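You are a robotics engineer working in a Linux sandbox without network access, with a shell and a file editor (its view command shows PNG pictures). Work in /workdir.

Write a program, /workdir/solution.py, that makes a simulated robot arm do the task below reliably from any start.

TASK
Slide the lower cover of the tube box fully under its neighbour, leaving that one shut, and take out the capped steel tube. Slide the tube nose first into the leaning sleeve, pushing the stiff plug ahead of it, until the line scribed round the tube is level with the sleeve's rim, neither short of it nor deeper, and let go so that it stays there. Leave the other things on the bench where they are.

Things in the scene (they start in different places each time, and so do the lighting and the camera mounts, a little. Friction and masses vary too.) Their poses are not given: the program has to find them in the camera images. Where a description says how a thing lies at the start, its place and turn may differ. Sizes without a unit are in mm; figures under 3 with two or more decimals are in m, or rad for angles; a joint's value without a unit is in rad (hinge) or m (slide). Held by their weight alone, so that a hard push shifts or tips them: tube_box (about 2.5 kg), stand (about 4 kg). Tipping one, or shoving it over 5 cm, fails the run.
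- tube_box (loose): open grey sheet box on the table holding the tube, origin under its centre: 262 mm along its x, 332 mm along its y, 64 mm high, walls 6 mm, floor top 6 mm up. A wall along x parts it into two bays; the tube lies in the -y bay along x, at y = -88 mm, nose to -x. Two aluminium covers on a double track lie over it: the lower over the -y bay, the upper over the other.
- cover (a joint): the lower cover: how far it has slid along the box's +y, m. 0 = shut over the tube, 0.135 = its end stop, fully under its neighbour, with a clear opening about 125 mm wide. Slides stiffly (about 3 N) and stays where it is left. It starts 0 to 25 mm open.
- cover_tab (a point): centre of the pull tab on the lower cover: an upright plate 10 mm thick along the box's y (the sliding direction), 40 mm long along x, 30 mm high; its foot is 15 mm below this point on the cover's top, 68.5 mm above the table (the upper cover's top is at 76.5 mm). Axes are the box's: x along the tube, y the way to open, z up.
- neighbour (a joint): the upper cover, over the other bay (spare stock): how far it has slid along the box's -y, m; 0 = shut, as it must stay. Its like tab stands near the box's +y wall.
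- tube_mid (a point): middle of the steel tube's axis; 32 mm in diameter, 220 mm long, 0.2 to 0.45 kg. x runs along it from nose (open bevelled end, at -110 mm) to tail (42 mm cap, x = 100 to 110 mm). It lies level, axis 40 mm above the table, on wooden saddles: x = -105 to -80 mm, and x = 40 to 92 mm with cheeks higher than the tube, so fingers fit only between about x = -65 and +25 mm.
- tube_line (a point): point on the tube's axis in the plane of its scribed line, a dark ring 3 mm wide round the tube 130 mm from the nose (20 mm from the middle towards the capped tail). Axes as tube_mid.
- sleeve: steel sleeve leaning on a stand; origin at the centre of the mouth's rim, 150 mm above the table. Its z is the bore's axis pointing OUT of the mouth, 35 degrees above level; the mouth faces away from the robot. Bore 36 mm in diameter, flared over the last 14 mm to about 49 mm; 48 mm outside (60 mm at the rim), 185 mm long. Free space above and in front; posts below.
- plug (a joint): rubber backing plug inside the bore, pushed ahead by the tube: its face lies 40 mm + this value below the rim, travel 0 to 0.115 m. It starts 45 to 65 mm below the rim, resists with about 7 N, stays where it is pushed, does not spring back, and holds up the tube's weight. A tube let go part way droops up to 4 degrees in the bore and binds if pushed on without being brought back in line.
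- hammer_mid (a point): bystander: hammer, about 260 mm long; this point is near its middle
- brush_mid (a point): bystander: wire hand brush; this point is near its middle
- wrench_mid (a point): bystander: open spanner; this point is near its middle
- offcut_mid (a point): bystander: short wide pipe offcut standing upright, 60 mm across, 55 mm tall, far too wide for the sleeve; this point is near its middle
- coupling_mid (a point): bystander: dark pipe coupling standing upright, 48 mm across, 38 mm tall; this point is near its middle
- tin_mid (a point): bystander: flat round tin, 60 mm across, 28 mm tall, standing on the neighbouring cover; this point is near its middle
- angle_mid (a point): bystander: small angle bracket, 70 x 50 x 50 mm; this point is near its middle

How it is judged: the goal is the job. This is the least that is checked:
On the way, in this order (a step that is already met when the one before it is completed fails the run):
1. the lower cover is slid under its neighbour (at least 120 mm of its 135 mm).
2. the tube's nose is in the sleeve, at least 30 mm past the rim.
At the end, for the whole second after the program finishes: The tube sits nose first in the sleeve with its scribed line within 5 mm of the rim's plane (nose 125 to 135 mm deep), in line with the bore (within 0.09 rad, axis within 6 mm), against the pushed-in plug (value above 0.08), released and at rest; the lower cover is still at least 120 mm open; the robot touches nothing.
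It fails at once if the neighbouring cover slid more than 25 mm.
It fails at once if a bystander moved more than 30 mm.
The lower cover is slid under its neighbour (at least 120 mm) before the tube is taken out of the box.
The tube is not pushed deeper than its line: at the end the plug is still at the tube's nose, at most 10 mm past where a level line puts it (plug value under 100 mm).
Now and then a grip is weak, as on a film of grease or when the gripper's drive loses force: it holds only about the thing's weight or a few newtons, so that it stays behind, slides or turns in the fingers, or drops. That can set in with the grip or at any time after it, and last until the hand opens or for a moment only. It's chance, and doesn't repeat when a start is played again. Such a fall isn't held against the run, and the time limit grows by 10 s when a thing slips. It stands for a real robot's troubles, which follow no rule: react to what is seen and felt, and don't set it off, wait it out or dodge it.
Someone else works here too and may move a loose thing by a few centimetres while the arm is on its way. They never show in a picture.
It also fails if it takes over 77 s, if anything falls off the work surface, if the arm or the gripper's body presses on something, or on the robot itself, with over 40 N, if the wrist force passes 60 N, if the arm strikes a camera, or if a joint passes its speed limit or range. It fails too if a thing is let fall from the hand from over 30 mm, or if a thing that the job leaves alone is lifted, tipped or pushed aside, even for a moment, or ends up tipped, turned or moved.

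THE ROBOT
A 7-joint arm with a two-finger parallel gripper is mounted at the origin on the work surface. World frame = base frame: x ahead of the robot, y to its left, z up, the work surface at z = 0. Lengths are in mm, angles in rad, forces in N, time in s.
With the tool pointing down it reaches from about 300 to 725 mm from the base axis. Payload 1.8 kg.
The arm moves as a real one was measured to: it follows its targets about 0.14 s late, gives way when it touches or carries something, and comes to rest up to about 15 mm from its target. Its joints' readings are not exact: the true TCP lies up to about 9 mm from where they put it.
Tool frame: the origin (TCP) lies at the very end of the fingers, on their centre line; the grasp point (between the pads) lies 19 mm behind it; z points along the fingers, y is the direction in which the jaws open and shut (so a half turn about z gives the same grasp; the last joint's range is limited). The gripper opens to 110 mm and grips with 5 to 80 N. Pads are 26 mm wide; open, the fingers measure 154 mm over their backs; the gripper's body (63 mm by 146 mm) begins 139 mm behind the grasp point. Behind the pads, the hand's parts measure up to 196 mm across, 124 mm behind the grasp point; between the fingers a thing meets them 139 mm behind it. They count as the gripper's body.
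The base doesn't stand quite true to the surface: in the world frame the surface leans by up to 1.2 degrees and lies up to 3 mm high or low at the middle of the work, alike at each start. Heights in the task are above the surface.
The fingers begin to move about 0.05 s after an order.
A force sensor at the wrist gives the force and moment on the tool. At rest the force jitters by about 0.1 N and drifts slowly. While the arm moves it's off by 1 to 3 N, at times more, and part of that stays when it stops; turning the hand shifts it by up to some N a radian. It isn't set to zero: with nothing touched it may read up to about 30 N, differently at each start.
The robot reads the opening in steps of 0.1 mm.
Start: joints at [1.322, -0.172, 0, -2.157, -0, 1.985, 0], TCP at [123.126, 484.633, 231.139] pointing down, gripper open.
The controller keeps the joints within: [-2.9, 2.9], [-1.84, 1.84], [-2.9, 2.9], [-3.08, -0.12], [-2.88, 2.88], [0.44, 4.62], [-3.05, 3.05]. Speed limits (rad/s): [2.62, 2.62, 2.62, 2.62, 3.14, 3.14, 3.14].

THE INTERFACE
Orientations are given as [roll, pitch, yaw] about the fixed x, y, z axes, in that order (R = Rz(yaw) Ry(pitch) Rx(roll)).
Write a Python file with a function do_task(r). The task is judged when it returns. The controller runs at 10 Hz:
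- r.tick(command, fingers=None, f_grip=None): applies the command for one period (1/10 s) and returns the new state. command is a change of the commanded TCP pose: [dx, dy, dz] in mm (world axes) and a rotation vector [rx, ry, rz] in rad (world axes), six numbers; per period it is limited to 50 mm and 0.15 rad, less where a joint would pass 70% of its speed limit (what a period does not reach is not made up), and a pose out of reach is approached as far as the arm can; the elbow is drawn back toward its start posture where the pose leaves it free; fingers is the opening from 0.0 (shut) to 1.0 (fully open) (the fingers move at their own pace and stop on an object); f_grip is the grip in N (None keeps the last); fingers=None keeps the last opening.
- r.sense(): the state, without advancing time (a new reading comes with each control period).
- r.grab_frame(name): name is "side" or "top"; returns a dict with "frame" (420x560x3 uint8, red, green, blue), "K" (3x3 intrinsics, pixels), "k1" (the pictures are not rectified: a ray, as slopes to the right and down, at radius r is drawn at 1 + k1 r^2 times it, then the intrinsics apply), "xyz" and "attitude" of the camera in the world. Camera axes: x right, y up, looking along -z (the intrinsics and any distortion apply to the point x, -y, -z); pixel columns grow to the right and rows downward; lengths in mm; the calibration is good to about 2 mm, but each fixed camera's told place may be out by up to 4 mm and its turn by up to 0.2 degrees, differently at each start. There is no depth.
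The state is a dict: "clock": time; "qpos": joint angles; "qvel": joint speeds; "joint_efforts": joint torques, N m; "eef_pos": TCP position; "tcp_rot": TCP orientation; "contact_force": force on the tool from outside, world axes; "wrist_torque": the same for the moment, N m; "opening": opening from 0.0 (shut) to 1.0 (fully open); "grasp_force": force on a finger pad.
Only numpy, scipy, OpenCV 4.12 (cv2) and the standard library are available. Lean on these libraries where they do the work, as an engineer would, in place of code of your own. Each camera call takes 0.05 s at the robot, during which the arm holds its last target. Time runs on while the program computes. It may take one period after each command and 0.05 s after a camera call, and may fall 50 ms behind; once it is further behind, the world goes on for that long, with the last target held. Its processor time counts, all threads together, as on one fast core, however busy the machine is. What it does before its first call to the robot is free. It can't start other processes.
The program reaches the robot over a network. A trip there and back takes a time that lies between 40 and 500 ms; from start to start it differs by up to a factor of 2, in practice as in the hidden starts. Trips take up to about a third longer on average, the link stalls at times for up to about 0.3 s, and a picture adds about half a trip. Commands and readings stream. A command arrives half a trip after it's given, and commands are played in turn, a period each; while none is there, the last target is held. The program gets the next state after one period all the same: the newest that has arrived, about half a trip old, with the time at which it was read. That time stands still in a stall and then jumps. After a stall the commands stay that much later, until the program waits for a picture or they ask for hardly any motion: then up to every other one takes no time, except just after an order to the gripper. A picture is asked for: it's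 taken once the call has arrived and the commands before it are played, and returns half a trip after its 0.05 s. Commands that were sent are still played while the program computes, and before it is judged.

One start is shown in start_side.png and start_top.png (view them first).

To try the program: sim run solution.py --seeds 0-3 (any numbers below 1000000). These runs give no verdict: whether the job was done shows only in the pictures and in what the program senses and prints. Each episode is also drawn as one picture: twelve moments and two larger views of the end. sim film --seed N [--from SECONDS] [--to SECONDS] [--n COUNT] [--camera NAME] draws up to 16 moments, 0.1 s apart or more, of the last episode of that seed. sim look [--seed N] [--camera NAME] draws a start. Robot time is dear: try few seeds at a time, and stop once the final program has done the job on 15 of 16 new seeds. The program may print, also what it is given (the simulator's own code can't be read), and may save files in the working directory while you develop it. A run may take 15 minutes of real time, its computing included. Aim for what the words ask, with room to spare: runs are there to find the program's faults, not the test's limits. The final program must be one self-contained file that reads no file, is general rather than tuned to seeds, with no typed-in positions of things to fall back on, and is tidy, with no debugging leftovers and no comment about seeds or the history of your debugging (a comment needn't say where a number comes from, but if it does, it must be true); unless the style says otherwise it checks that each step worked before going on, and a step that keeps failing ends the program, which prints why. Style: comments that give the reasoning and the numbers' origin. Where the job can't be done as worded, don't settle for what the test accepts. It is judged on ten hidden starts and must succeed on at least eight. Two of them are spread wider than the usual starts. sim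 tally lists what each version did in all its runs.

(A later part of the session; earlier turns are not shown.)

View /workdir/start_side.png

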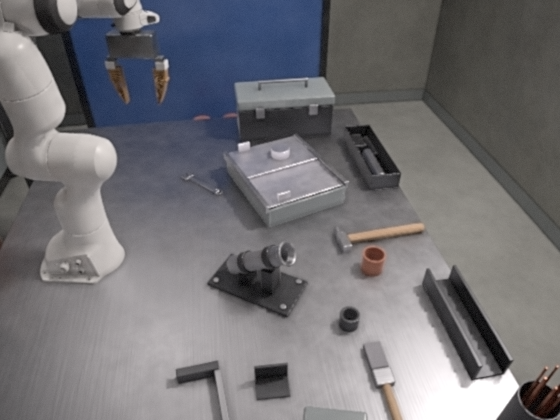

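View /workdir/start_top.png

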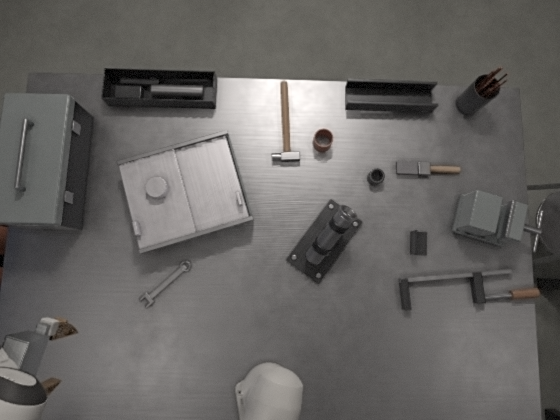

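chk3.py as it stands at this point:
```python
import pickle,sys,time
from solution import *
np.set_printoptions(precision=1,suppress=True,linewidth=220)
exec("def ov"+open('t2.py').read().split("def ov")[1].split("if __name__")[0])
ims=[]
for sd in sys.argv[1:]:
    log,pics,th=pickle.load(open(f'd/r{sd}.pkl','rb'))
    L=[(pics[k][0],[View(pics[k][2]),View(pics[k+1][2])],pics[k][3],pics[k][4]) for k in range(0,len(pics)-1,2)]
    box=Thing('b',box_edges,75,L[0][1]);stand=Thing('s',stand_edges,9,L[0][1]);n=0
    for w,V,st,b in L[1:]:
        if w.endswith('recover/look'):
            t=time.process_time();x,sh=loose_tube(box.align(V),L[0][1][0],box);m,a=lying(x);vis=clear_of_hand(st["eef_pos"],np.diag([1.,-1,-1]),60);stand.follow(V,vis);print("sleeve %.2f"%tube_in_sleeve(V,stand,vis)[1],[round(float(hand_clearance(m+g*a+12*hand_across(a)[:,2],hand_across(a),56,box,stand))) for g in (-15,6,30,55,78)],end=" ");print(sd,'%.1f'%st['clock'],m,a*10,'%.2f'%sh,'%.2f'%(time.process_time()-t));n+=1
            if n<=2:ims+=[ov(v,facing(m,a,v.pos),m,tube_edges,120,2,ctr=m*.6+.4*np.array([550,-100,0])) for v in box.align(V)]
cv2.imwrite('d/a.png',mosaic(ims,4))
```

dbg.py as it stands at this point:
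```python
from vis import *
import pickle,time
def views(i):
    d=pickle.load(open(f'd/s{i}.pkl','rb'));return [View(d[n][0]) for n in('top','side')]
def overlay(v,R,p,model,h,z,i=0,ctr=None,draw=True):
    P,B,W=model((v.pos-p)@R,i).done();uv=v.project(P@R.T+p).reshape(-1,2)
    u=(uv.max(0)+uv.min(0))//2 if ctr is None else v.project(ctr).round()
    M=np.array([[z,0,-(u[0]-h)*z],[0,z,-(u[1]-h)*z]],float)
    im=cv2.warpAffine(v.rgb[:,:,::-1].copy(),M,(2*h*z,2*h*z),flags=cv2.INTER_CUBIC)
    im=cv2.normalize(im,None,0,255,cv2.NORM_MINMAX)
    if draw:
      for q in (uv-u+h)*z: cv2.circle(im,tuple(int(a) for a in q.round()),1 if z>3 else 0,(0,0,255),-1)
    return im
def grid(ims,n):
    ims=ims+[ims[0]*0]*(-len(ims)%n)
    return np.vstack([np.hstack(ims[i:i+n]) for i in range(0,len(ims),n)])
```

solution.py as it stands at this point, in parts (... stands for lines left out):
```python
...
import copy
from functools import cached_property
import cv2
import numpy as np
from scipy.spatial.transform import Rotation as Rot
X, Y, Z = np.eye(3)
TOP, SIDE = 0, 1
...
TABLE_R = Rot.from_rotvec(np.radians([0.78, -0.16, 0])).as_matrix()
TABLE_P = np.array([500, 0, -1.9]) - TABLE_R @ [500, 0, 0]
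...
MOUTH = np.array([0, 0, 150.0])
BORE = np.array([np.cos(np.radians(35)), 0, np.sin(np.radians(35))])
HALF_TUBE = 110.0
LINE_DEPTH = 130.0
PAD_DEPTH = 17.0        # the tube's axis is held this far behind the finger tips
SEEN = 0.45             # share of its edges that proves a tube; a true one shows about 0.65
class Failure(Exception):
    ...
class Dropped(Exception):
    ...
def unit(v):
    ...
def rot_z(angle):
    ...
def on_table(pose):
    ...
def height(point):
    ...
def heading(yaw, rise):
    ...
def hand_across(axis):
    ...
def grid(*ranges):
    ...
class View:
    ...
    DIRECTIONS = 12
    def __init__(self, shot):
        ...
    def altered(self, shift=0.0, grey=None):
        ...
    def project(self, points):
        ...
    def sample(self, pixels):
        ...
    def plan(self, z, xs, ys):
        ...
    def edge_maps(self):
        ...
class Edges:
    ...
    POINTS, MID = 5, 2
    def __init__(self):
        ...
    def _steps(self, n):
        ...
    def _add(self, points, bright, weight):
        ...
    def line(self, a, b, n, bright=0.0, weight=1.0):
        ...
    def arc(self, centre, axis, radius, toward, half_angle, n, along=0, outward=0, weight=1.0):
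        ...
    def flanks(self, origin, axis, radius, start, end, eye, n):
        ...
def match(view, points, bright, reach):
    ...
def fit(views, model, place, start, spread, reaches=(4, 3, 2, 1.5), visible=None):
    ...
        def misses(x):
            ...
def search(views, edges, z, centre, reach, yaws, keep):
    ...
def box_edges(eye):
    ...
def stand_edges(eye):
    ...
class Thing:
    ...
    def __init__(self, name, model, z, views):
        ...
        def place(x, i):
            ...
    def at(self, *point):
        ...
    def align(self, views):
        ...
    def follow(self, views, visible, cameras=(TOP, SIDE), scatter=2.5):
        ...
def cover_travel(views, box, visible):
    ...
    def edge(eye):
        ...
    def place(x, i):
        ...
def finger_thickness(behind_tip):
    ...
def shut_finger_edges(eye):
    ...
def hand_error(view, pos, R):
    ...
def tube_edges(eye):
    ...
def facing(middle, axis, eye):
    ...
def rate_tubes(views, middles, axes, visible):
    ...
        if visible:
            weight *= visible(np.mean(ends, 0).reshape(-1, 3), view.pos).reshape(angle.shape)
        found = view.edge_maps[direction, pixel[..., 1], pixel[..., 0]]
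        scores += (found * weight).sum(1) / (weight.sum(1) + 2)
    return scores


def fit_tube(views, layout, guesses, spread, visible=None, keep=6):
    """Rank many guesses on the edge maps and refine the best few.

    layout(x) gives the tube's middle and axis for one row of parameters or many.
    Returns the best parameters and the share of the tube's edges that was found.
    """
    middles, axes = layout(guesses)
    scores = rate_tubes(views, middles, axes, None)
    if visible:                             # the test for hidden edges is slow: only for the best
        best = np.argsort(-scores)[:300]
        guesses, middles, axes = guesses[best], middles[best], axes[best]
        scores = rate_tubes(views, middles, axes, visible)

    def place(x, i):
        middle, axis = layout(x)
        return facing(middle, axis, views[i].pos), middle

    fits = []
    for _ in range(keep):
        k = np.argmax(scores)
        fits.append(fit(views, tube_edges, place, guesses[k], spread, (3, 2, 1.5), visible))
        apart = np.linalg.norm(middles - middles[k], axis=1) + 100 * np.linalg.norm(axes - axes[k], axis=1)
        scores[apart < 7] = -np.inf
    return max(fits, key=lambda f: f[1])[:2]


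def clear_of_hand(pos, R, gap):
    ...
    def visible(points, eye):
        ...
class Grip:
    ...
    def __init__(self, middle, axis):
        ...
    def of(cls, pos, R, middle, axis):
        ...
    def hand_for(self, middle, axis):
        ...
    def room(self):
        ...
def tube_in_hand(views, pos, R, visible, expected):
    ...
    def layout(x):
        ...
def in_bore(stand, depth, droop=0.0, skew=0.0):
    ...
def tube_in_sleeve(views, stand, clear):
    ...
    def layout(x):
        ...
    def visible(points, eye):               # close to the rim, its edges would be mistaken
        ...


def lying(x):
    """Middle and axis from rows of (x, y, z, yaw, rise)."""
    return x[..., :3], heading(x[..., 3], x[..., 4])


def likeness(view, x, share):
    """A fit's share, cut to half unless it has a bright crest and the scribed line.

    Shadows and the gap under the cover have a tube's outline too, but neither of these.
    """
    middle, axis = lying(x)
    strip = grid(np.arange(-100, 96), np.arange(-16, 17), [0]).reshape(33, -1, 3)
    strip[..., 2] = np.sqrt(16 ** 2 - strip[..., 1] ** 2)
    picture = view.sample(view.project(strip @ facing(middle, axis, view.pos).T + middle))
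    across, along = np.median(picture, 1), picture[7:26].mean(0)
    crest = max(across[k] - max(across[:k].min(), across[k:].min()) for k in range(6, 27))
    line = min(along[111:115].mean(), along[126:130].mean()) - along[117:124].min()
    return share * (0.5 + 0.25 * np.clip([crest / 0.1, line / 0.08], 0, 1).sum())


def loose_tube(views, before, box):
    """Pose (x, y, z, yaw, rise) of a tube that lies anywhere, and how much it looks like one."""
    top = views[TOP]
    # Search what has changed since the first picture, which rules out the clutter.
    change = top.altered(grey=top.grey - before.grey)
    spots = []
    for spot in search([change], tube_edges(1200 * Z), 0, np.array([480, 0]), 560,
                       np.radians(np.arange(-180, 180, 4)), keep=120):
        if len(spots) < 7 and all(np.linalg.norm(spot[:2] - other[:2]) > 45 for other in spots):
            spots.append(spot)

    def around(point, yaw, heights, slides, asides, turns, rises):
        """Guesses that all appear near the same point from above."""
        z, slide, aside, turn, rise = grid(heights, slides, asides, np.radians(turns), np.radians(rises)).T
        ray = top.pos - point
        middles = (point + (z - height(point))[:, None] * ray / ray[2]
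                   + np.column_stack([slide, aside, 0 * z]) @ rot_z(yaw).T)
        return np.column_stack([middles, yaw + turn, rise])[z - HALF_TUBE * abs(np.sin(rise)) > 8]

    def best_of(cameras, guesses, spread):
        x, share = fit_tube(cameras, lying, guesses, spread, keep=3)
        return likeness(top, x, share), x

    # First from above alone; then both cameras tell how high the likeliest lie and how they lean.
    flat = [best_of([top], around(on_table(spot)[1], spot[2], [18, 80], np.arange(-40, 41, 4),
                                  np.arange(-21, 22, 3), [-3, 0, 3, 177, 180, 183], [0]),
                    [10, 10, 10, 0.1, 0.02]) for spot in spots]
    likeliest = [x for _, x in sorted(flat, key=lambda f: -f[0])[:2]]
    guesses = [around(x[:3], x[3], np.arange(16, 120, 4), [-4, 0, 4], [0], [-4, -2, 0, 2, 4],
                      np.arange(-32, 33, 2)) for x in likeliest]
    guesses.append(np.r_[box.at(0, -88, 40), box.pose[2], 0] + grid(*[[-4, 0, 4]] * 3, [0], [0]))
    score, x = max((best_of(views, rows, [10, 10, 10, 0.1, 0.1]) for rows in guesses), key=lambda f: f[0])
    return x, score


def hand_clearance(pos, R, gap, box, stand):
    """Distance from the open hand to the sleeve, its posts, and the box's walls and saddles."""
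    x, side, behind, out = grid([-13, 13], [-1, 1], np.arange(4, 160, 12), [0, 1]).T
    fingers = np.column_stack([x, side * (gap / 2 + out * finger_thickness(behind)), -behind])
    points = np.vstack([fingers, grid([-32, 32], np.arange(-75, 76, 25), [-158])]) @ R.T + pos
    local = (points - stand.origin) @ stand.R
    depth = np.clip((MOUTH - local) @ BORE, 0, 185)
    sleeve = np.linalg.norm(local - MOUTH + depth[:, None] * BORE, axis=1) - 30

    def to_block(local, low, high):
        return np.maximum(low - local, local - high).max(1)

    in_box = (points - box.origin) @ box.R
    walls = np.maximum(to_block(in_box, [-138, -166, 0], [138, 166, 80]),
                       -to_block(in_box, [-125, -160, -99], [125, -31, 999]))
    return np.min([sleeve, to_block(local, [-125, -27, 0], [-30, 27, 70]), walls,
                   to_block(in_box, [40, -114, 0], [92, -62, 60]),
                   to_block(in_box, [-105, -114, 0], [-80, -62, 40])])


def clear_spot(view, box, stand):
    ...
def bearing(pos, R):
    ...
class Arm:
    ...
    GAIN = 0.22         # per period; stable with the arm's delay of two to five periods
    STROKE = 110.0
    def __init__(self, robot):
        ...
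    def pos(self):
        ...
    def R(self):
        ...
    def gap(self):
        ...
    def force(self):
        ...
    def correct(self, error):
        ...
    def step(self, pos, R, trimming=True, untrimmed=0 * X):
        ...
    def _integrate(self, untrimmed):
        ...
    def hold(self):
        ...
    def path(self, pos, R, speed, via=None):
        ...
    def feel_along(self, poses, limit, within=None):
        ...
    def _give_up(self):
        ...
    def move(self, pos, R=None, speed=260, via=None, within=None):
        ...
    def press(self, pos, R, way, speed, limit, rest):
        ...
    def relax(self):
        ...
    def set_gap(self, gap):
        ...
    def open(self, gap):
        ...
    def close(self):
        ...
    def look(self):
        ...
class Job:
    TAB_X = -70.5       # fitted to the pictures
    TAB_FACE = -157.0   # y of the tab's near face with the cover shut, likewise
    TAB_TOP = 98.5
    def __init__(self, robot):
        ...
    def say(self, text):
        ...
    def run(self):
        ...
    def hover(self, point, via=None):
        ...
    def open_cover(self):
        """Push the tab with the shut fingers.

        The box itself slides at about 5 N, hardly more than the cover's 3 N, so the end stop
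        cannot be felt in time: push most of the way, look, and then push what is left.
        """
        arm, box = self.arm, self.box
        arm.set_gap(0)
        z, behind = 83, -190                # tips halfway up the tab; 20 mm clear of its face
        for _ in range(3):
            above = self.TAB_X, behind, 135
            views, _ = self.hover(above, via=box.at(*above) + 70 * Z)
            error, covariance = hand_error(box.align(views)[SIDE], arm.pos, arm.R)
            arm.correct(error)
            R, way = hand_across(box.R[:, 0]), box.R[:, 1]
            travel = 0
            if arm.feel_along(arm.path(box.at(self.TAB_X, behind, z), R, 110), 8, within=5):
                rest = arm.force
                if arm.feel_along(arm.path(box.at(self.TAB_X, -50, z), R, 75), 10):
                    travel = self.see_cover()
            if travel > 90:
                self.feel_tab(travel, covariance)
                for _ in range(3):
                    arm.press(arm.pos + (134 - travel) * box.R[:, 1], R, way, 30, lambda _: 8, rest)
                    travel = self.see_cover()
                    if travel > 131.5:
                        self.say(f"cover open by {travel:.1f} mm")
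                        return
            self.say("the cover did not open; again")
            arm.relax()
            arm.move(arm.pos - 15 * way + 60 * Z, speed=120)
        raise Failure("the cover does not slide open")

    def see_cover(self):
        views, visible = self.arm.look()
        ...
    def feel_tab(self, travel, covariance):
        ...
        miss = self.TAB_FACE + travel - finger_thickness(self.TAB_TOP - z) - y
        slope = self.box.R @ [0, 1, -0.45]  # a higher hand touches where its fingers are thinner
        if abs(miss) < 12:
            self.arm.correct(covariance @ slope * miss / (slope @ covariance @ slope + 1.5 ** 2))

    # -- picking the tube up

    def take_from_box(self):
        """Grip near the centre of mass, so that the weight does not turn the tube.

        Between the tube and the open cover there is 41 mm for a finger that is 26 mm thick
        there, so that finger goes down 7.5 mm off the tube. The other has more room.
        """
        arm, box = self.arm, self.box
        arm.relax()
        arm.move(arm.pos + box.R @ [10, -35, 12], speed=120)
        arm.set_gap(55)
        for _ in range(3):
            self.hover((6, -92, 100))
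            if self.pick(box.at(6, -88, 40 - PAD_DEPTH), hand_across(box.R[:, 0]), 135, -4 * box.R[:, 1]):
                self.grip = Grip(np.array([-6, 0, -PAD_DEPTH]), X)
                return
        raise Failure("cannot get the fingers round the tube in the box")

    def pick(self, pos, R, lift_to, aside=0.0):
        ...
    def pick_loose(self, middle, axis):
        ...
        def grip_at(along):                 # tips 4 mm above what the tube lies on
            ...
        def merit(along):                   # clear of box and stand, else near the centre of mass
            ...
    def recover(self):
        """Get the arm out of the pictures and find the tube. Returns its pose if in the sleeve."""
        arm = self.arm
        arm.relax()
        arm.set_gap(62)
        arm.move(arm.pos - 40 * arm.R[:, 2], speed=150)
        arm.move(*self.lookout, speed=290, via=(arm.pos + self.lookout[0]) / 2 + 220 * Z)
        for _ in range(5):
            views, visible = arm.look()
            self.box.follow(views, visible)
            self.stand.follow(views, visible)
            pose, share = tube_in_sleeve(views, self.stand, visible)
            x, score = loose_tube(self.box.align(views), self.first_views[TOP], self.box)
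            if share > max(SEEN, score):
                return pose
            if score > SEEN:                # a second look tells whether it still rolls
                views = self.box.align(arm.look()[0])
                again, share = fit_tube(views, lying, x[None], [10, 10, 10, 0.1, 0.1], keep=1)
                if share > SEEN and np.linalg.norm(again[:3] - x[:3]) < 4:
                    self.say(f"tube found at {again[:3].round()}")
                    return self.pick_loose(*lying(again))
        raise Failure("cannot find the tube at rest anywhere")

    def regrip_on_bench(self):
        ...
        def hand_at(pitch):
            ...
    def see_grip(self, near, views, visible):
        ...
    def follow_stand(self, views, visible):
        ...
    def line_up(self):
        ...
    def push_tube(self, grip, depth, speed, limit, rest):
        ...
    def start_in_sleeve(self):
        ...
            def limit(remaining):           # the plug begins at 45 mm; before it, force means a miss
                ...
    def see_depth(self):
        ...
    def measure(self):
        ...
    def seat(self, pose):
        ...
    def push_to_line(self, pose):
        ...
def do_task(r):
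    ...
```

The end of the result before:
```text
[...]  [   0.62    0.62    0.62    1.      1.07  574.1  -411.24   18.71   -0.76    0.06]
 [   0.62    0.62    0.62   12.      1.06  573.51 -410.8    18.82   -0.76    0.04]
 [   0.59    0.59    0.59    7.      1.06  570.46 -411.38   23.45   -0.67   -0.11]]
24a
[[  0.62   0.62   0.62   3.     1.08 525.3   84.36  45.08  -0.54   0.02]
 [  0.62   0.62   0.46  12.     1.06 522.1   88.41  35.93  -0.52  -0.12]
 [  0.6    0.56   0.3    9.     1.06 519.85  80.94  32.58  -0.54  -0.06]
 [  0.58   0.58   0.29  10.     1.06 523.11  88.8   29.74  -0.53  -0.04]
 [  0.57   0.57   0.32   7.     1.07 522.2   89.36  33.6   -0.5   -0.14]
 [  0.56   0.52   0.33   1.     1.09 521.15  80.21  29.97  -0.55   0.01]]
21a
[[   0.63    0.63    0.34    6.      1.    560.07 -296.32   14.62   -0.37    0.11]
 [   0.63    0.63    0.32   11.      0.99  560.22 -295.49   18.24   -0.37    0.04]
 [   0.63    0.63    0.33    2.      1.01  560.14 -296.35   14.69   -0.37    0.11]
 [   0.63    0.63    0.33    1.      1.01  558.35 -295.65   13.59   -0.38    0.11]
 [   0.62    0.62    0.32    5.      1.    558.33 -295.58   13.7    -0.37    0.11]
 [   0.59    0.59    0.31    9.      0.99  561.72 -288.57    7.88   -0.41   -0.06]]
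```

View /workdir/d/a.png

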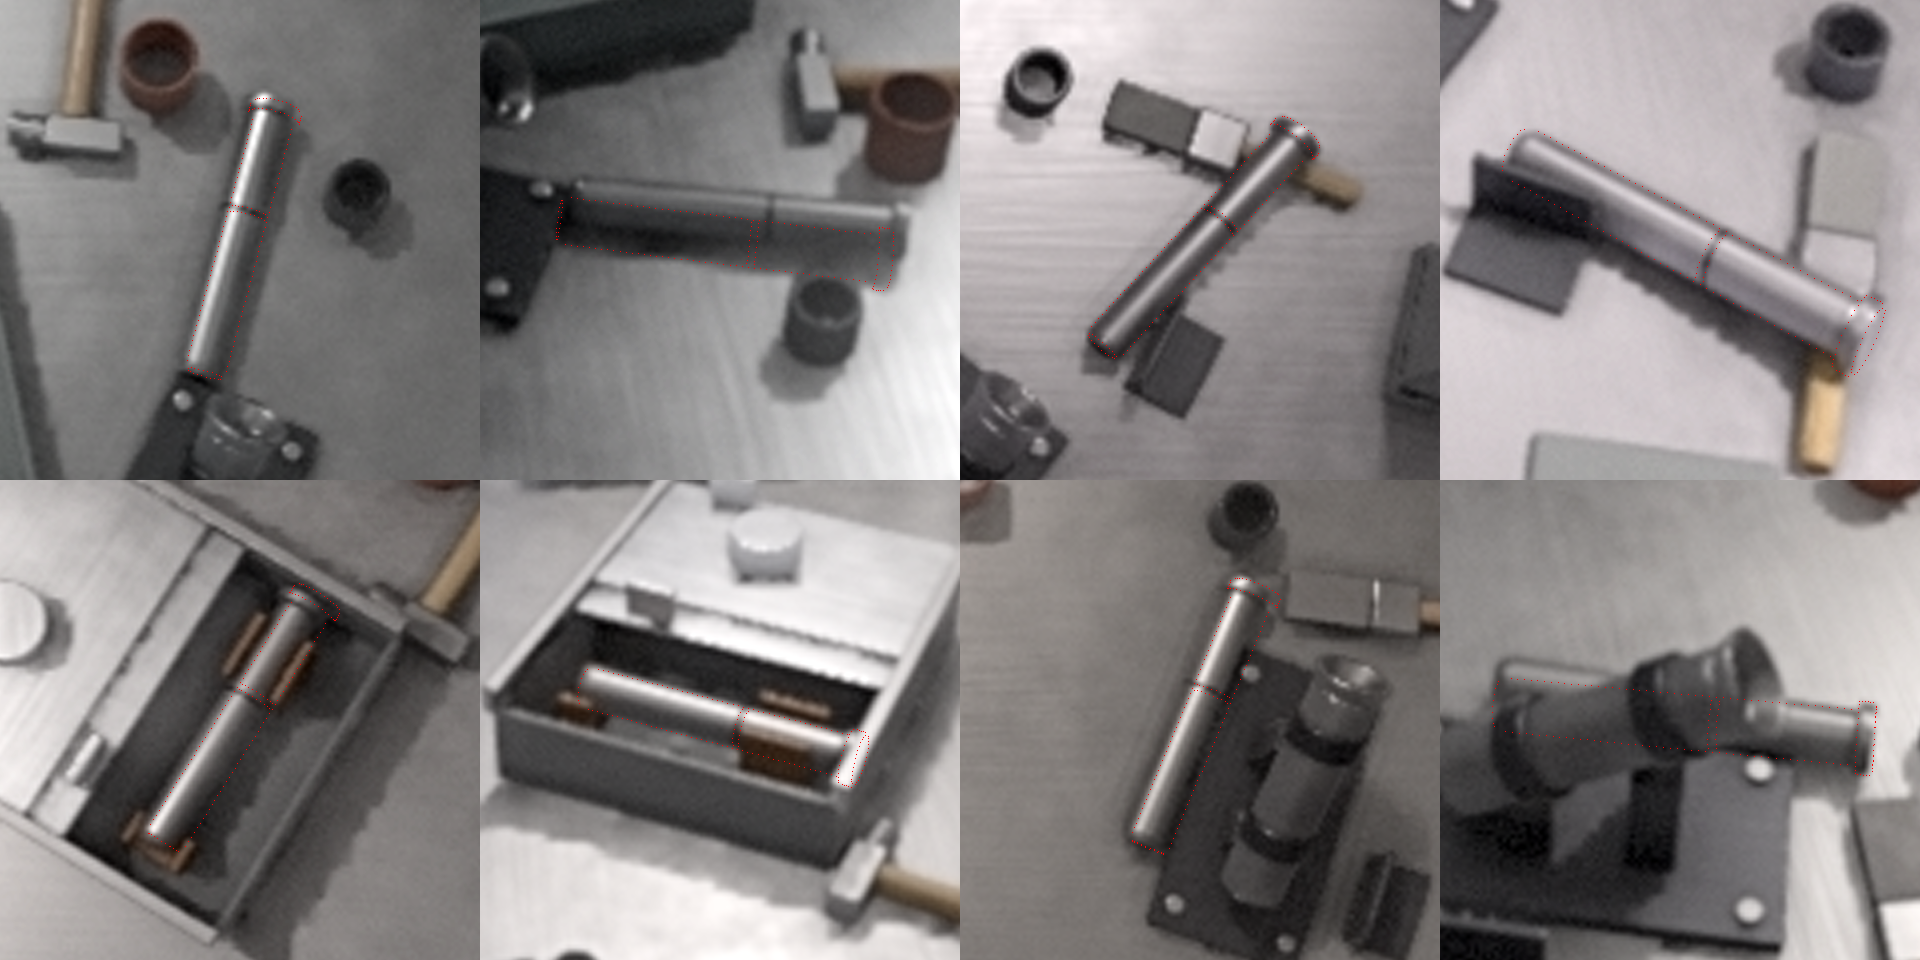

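```bash
cd /workdir; python3 - <<'E'
exec(open('ed.py').read())
rep("def fit_tube(views, layout, guesses, spread, visible=None, keep=6):","def fit_tube(views, layout, guesses, spread, visible=None, keep=6, judge=None):")
rep("""    Returns the best parameters and the share of the tube's edges that was found.
""","""    Returns the best parameters and the share of the tube's edges that was found, weighted by
    judge(x) if that is given.
""")
rep("""        fits.append(fit(views, tube_edges, place, guesses[k], spread, (3, 2, 1.5), visible))
""","""        x, share, _ = fit(views, tube_edges, place, guesses[k], spread, (3, 2, 1.5), visible)
        fits.append((x, share * judge(x) if judge else share))
""")
rep("    return max(fits, key=lambda f: f[1])[:2]\n","    return max(fits, key=lambda f: f[1])\n")
i=s.index("def likeness(");j=s.index("def loose_tube")
s=s[:i]+'''def markings(view, x):
    """How plainly (0..1) a tube at x shows a bright crest along its middle, and the scribed line.

    Shadows and the gap under the cover have a tube's outline too, but neither of these.
    """
    middle, axis = lying(x)
    strip = grid(np.arange(-100, 96), np.arange(-16, 17), [0]).reshape(33, -1, 3)
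    strip[..., 2] = np.sqrt(16 ** 2 - strip[..., 1] ** 2)
    picture = view.sample(view.project(strip @ facing(middle, axis, view.pos).T + middle))
    across, along = np.median(picture, 1), picture[7:26].mean(0)
    crest = across[10:23].max() - max(across[:5].mean(), across[-5:].mean())
    line = min(along[111:115].mean(), along[126:130].mean()) - along[117:124].min()
    return np.clip([crest / 0.2, line / 0.1], 0, 1)


'''+s[j:]
i=s.index("    def best_of(");j=s.index("def hand_clearance")
s=s[:i]+'''    def judge(x, cameras=2):
        across, along, z = (x[:3] - box.origin) @ box.R
        if z < 10 or (abs(across) < 138 and -42 < along < 166 and z < 80):  # in the bench or box
            return 0.0
        line_from_side = markings(views[SIDE], x)[1] if cameras == 2 else 1
        return 0.4 + 0.25 * markings(top, x).sum() + 0.1 * line_from_side

    # First from above alone; then both cameras tell how high the likeliest lie and how they lean.
    free, level = [10, 10, 10, 0.1, 0.1], [10, 10, 1, 0.1, 0.01]
    flat = [fit_tube([top], lying, around(on_table(spot)[1], spot[2], [18, 90], np.arange(-40, 41, 4),
                                          np.arange(-21, 22, 3), [-3, 0, 3, 177, 180, 183], [0]),
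                     level, keep=4, judge=lambda x: judge(x, cameras=1)) for spot in spots]
    # Each case: guesses, spread and a bonus for the ways in which a tube is most likely to rest.
    cases = [(np.r_[box.at(0, -88, 40), box.pose[2], 0] + np.outer([-6, 0, 6], np.r_[box.R[:, 0], 0, 0]),
              [3, 1, 1, 0.01, 0.01], 0.1)]
    for x, _ in sorted(flat, key=lambda f: -f[1])[:2]:
        near = [-4, 0, 4], [-4, 0, 4], [-3, 0, 3]
        cases.append((around(x[:3], x[3], [18], *near, [1]), level, 0.05))
        cases.append((around(x[:3], x[3], np.arange(20, 120, 5), *near, np.arange(-30, 31, 3)), free, 0))
    fits = [(*fit_tube(views, lying, guesses, spread, keep=3, judge=judge), bonus)
            for guesses, spread, bonus in cases]
    return max(fits, key=lambda f: f[1] + f[2])[:2]


'''+s[j:]
rep('''            if score > SEEN:                # a second look tells whether it still rolls
                views = self.box.align(arm.look()[0])
                again, share = fit_tube(views, lying, x[None], [10, 10, 10, 0.1, 0.1], keep=1)
                if share > SEEN and np.linalg.norm(again[:3] - x[:3]) < 4:
                    self.say(f"tube found at {again[:3].round()}")
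                    return self.pick_loose(*lying(again))
''','''            if score > 0.38 and stays_put(views[TOP], arm.look()[0][TOP], x[:3]):
                self.say(f"tube found at {x[:3].round()}")
                if np.linalg.norm((x[:3] - self.box.at(0, -88, 40)) @ self.box.R * [0.5, 1, 1]) < 6:
                    return self.take_from_box(via=self.box.at(0, -88, 260))
                return self.pick_loose(*lying(x))
''')
rep("def hand_clearance(",'''def stays_put(earlier, later, point):
    """Whether two pictures agree around a point, as they do not while a tube rolls there."""
    u, v = np.rint(later.project(point)).astype(int)
    change = cv2.blur(later.grey - earlier.grey, (3, 3))[max(v - 15, 0):v + 15, max(u - 15, 0):u + 15]
    return np.percentile(abs(change - np.median(change)), 97) < 0.12


def hand_clearance(''')
rep("def take_from_box(self):","def take_from_box(self, via=None):")
rep('''        arm.relax()
        arm.move(arm.pos + box.R @ [10, -35, 12], speed=120)
        arm.set_gap(55)
        for _ in range(3):
            self.hover((6, -92, 100))
''','''        arm.set_gap(55)
        for attempt in range(3):
            self.hover((6, -92, 100), via=None if attempt else via)
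''')
rep('''                        self.say(f"cover open by {travel:.1f} mm")
''','''                        self.say(f"cover open by {travel:.1f} mm")
                        arm.relax()
                        arm.move(arm.pos + box.R @ [10, -35, 12], speed=120)
''')
save()
E
sed -i 's/n+=1$/n+=1;nx=[l for l in L if l[2]["clock"]>st["clock"]];print("   still",nx and stays_put(V[0],nx[0][1][0],m))/' chk3.py;  OMP_NUM_THREADS=1 python3 chk3.py 20a 21a 22a 23a 24a
```

View /workdir/d/a.png

```text
sleeve 0.27 [65, 86, 110, 135, 157] 20a 25.5 [ 541.8 -322.3   12.3] [ 8.8 -4.8  0.2] 0.59 2.29
   still True
sleeve 0.28 [59, 80, 103, 128, 151] 20a 45.2 [ 552.1 -306.2   11.7] [ 8.4 -5.3  0.6] 0.64 2.09
   still True
sleeve 0.29 [64, 85, 109, 134, 157] 20a 48.0 [ 551.3 -304.8   11.5] [ 8.6 -5.1  0.2] 0.60 2.23
   still True
sleeve 0.29 [64, 85, 109, 134, 157] 20a 51.3 [ 551.2 -304.5   11.2] [ 8.6 -5.1  0.2] 0.59 2.30
   still True
sleeve 0.28 [64, 85, 109, 134, 157] 20a 53.2 [ 551.4 -304.7   11.2] [ 8.6 -5.1  0.2] 0.58 2.24
   still True
sleeve 0.29 [-21, -23, -23, -24, -14] 21a 24.2 [ 563.1 -287.7   13.7] [ 9.3 -3.8  0.2] 0.62 2.00
   still True
sleeve 0.36 [-7, -7, -7, -7, -3] 21a 46.5 [ 563.  -287.5   16.5] [ 9.2 -3.8  0.3] 0.63 1.88
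   still True
sleeve 0.32 [-7, -7, -7, -7, -3] 21a 64.8 [ 563.2 -287.6   14.5] [ 9.2 -3.9  0.3] 0.59 2.03
   still True
sleeve 0.33 [63, 84, 107, 132, 145] 22a 25.4 [ 595.7 -143.9   14.1] [ 9.6 -2.7  0.2] 0.36 1.97
   still True
sleeve 0.34 [63, 84, 108, 133, 146] 22a 44.0 [ 596.2 -144.3   14.1] [ 9.6 -2.7  0.2] 0.36 2.09
   still True
sleeve 0.31 [62, 83, 107, 132, 145] 22a 63.8 [ 595.6 -144.1   14.1] [ 9.6 -2.7  0.2] 0.36 1.93
   still True
sleeve 0.22 [123, 144, 168, 193, 216] 23a 27.6 [ 574.2 -411.3   18.4] [ 7.3 -6.8  0.6] 0.61 2.00
   still True
sleeve 0.12 [2, 2, 2, 2, 2] 24a 21.8 [522.   94.4  39.1] [ 8.6 -5.1 -0. ] 0.51 2.00
   still True
```

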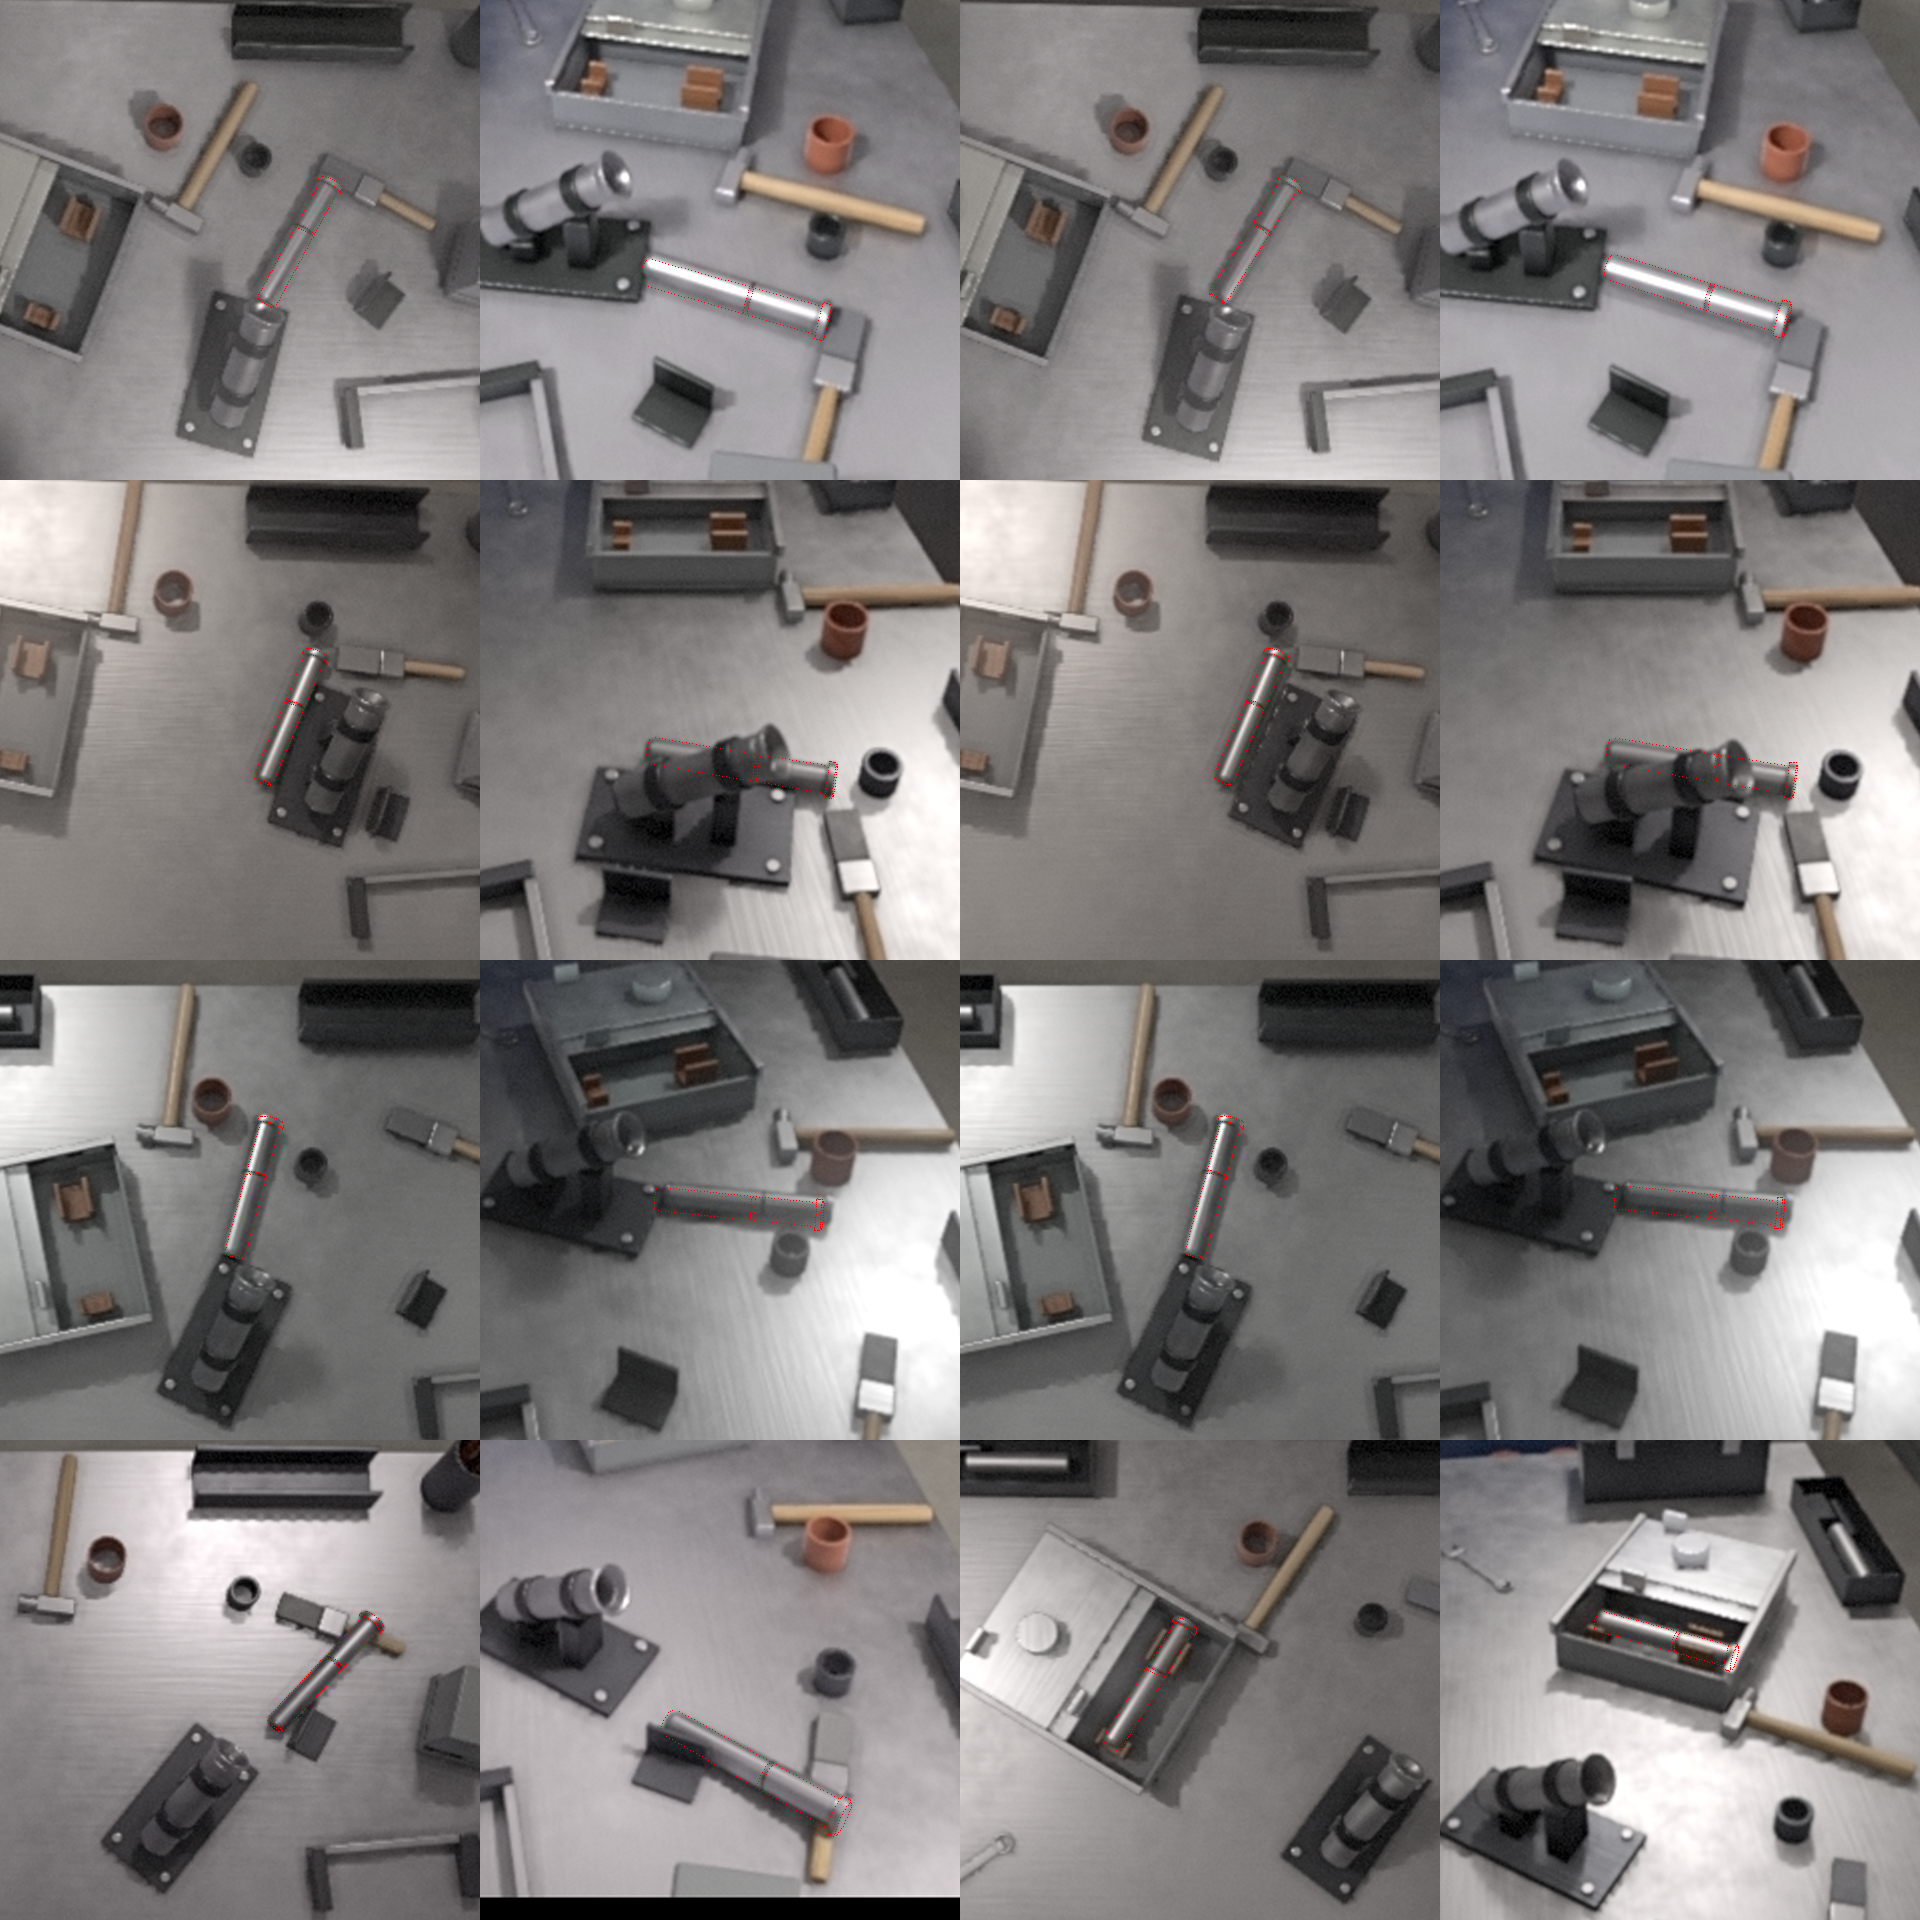

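```bash
cd /workdir; python3 - <<'E'
exec(open('ed.py').read())
rep("return 0.4 + 0.25 * markings(top, x).sum() + 0.1 * line_from_side","return 0.5 + markings(top, x) @ [0.12, 0.28] + 0.1 * line_from_side")
rep("crest = across[10:23].max() - max(across[:5].mean(), across[-5:].mean())","crest = across[8:25].max() - max(across[:5].min(), across[-5:].min())")
rep("loose_tube(self.box.align(views),","loose_tube(self.stand.align(views),")
rep("score > 0.38","score > 0.35")
save()
E
sed -i 's/loose_tube(box.align(V)/loose_tube(stand.align(V)/; s/for v in box.align(V)/for v in stand.align(V)/' chk3.py; OMP_NUM_THREADS=1 python3 chk3.py 20a 21a 22a 23a 24a | grep -v still
cat > t5.py <<'E'
import pickle,glob
from solution import *
np.set_printoptions(precision=1,suppress=True,linewidth=220)
exec("def ov"+open('t2.py').read().split("def ov")[1].split("if __name__")[0])
for f in [f'd/s{i}.pkl' for i in range(20)]+sorted(glob.glob('d/r2?a.pkl')):
    d=pickle.load(open(f,'rb'));V=[View(d[n][0]) for n in('top','side')] if isinstance(d,dict) else [View(d[1][k][2]) for k in(0,1)]
    b=Thing('b',box_edges,75,V);s=Thing('s',stand_edges,9,V)
    sh=[[fit([v],t.model,lambda x,i:on_table(x),t.pose,[.1,.1,.001],(1.5,))[1] for v in t.align(V)] for t in(b,s)]
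    print(f,b.shifts[1]-b.shifts[0],s.shifts[1]-s.shifts[0],np.ravel(sh)*100)
E
OMP_NUM_THREADS=1 python3 t5.py
```

```text
sleeve 0.27 [64, 85, 109, 134, 157] 20a 25.5 [ 546.1 -314.7   12.5] [ 8.6 -5.2  0.2] 0.67 2.51
sleeve 0.28 [64, 85, 109, 134, 157] 20a 45.2 [ 549.5 -308.1   13.4] [ 8.6 -5.   0.2] 0.73 2.31
sleeve 0.29 [58, 79, 103, 128, 151] 20a 48.0 [ 552.1 -306.     9.9] [ 8.4 -5.4  0.6] 0.73 2.17
sleeve 0.29 [65, 85, 109, 134, 157] 20a 51.3 [ 549.4 -308.2   13.6] [ 8.7 -5.   0.2] 0.75 2.13
sleeve 0.28 [65, 85, 109, 134, 157] 20a 53.2 [ 549.4 -308.2   13.6] [ 8.6 -5.   0.2] 0.77 2.25
sleeve 0.29 [-25, -26, -29, -28, -13] 21a 24.2 [ 560.6 -294.6   16.4] [ 9.3 -3.7  0.5] 0.60 2.29
sleeve 0.36 [-7, -6, -6, -6, -4] 21a 46.5 [ 564.1 -286.9   12.7] [ 9.2 -3.9  0.2] 0.61 2.57
sleeve 0.32 [-7, -6, -6, -6, -5] 21a 64.8 [ 564.2 -286.9   12.4] [ 9.2 -3.9  0.2] 0.61 1.97
sleeve 0.33 [65, 86, 110, 134, 145] 22a 25.4 [ 602.2 -144.    15.6] [ 9.6 -2.7  0.5] 0.64 2.14
sleeve 0.34 [57, 78, 102, 127, 142] 22a 44.0 [ 602.6 -144.5   12.1] [ 9.6 -2.7  1. ] 0.65 1.93
sleeve 0.31 [66, 86, 110, 135, 146] 22a 63.8 [ 601.8 -144.1   16.2] [ 9.6 -2.7  0.4] 0.64 1.95
sleeve 0.22 [117, 138, 162, 187, 210] 23a 27.6 [ 575.  -410.2   19.8] [ 7.3 -6.8  0.9] 0.71 1.97
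sleeve 0.12 [1, 1, 0, 0, 0] 24a 21.8 [524.9  94.3  39.2] [ 8.6 -5.1 -0. ] 0.63 1.89
d/s0.pkl [-2.2 -2.6  0.2] [-0.3 -0.2 -2.9] [90.6 75.1 87.2 77.1]
d/s1.pkl [ 0.2 -3.2 -4.2] [ 1.7 -4.9 -0.6] [80.8 71.6 90.7 80.1]
d/s2.pkl [3.4 0.1 3.8] [ 4.   3.7 -1.4] [86.7 79.7 87.5 73.3]
d/s3.pkl [1.4 0.7 3. ] [ 2.8  5.7 -2.6] [81.1 72.4 82.1 76.8]
d/s4.pkl [ 1.9 -0.6 -0.8] [ 1.1 -1.9 -0.6] [80.9 79.  90.6 81.6]
d/s5.pkl [-2.3  2.2  3.6] [0.8 2.4 0.2] [84.9 78.2 90.7 74.1]
d/s6.pkl [3.4 4.2 0.8] [0.2 5.1 0.6] [85.3 67.3 92.1 79.8]
d/s7.pkl [-1.2  1.2  2.1] [-0.8  4.  -0.1] [85.4 68.8 82.5 77.7]
d/s8.pkl [-0.2 -1.2 -0.6] [ 0.7 -0.3 -0.5] [86.9 72.4 92.7 77.5]
d/s9.pkl [-7.9  0.7 -0.3] [-5.9  1.3 -1.8] [84.2 70.8 88.9 77. ]
d/s10.pkl [1.5 0.9 2.5] [3.8 2.3 2.3] [78.6 69.4 86.7 78.9]
d/s11.pkl [ 5.8 -0.5  2.9] [5.7 2.  1.3] [79.7 69.3 88.3 83.3]
d/s12.pkl [-1.8 -2.6  0.2] [-1.1 -1.7 -1.3] [90.  72.1 85.2 75.3]
d/s13.pkl [-4.9 -2.8 -0.4] [-4.1 -1.6 -2.3] [90.3 78.6 93.  78.3]
d/s14.pkl [-0.5 -3.6 -1.8] [-0.7 -2.7 -2.6] [78.6 67.4 84.  77.1]
d/s15.pkl [ 0.7 -1.3  0.4] [ 0.5  1.7 -2.5] [90.4 73.5 87.1 71.2]
d/s16.pkl [ 4.2 -1.3  3.7] [ 4.5  1.3 -1. ] [82.  75.6 87.8 72.6]
d/s17.pkl [ 4.4 -1.   1.5] [ 5.7  1.  -1.9] [73.6 65.  88.9 73.3]
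d/s18.pkl [-1.9  3.7  2.7] [0.2 2.6 1.2] [83.9 73.7 90.9 75.6]
d/s19.pkl [-2.8 -1.4  2.2] [-1.  -1.9  0.2] [88.7 69.6 88.7 78.6]
d/r20a.pkl [-0.5 -1.3 -1.1] [ 0.4  0.8 -2.5] [86.9 72.  85.2 79.6]
d/r21a.pkl [-6.4 -5.7 -3.4] [-6.2 -2.9 -2.8] [80.7 70.3 82.8 78.1]
d/r22a.pkl [-10.3   0.6   0.9] [1.8 0.3 1.2] [84.8 62.4 85.6 76.5]
d/r23a.pkl [-5.7  0.8  2.1] [-3.2  1.2 -1.6] [82.8 74.9 84.9 72.1]
d/r24a.pkl [ 1.5 -6.5  0.2] [ 2.  -3.8 -3.4] [76.  74.1 89.1 80.2]
```

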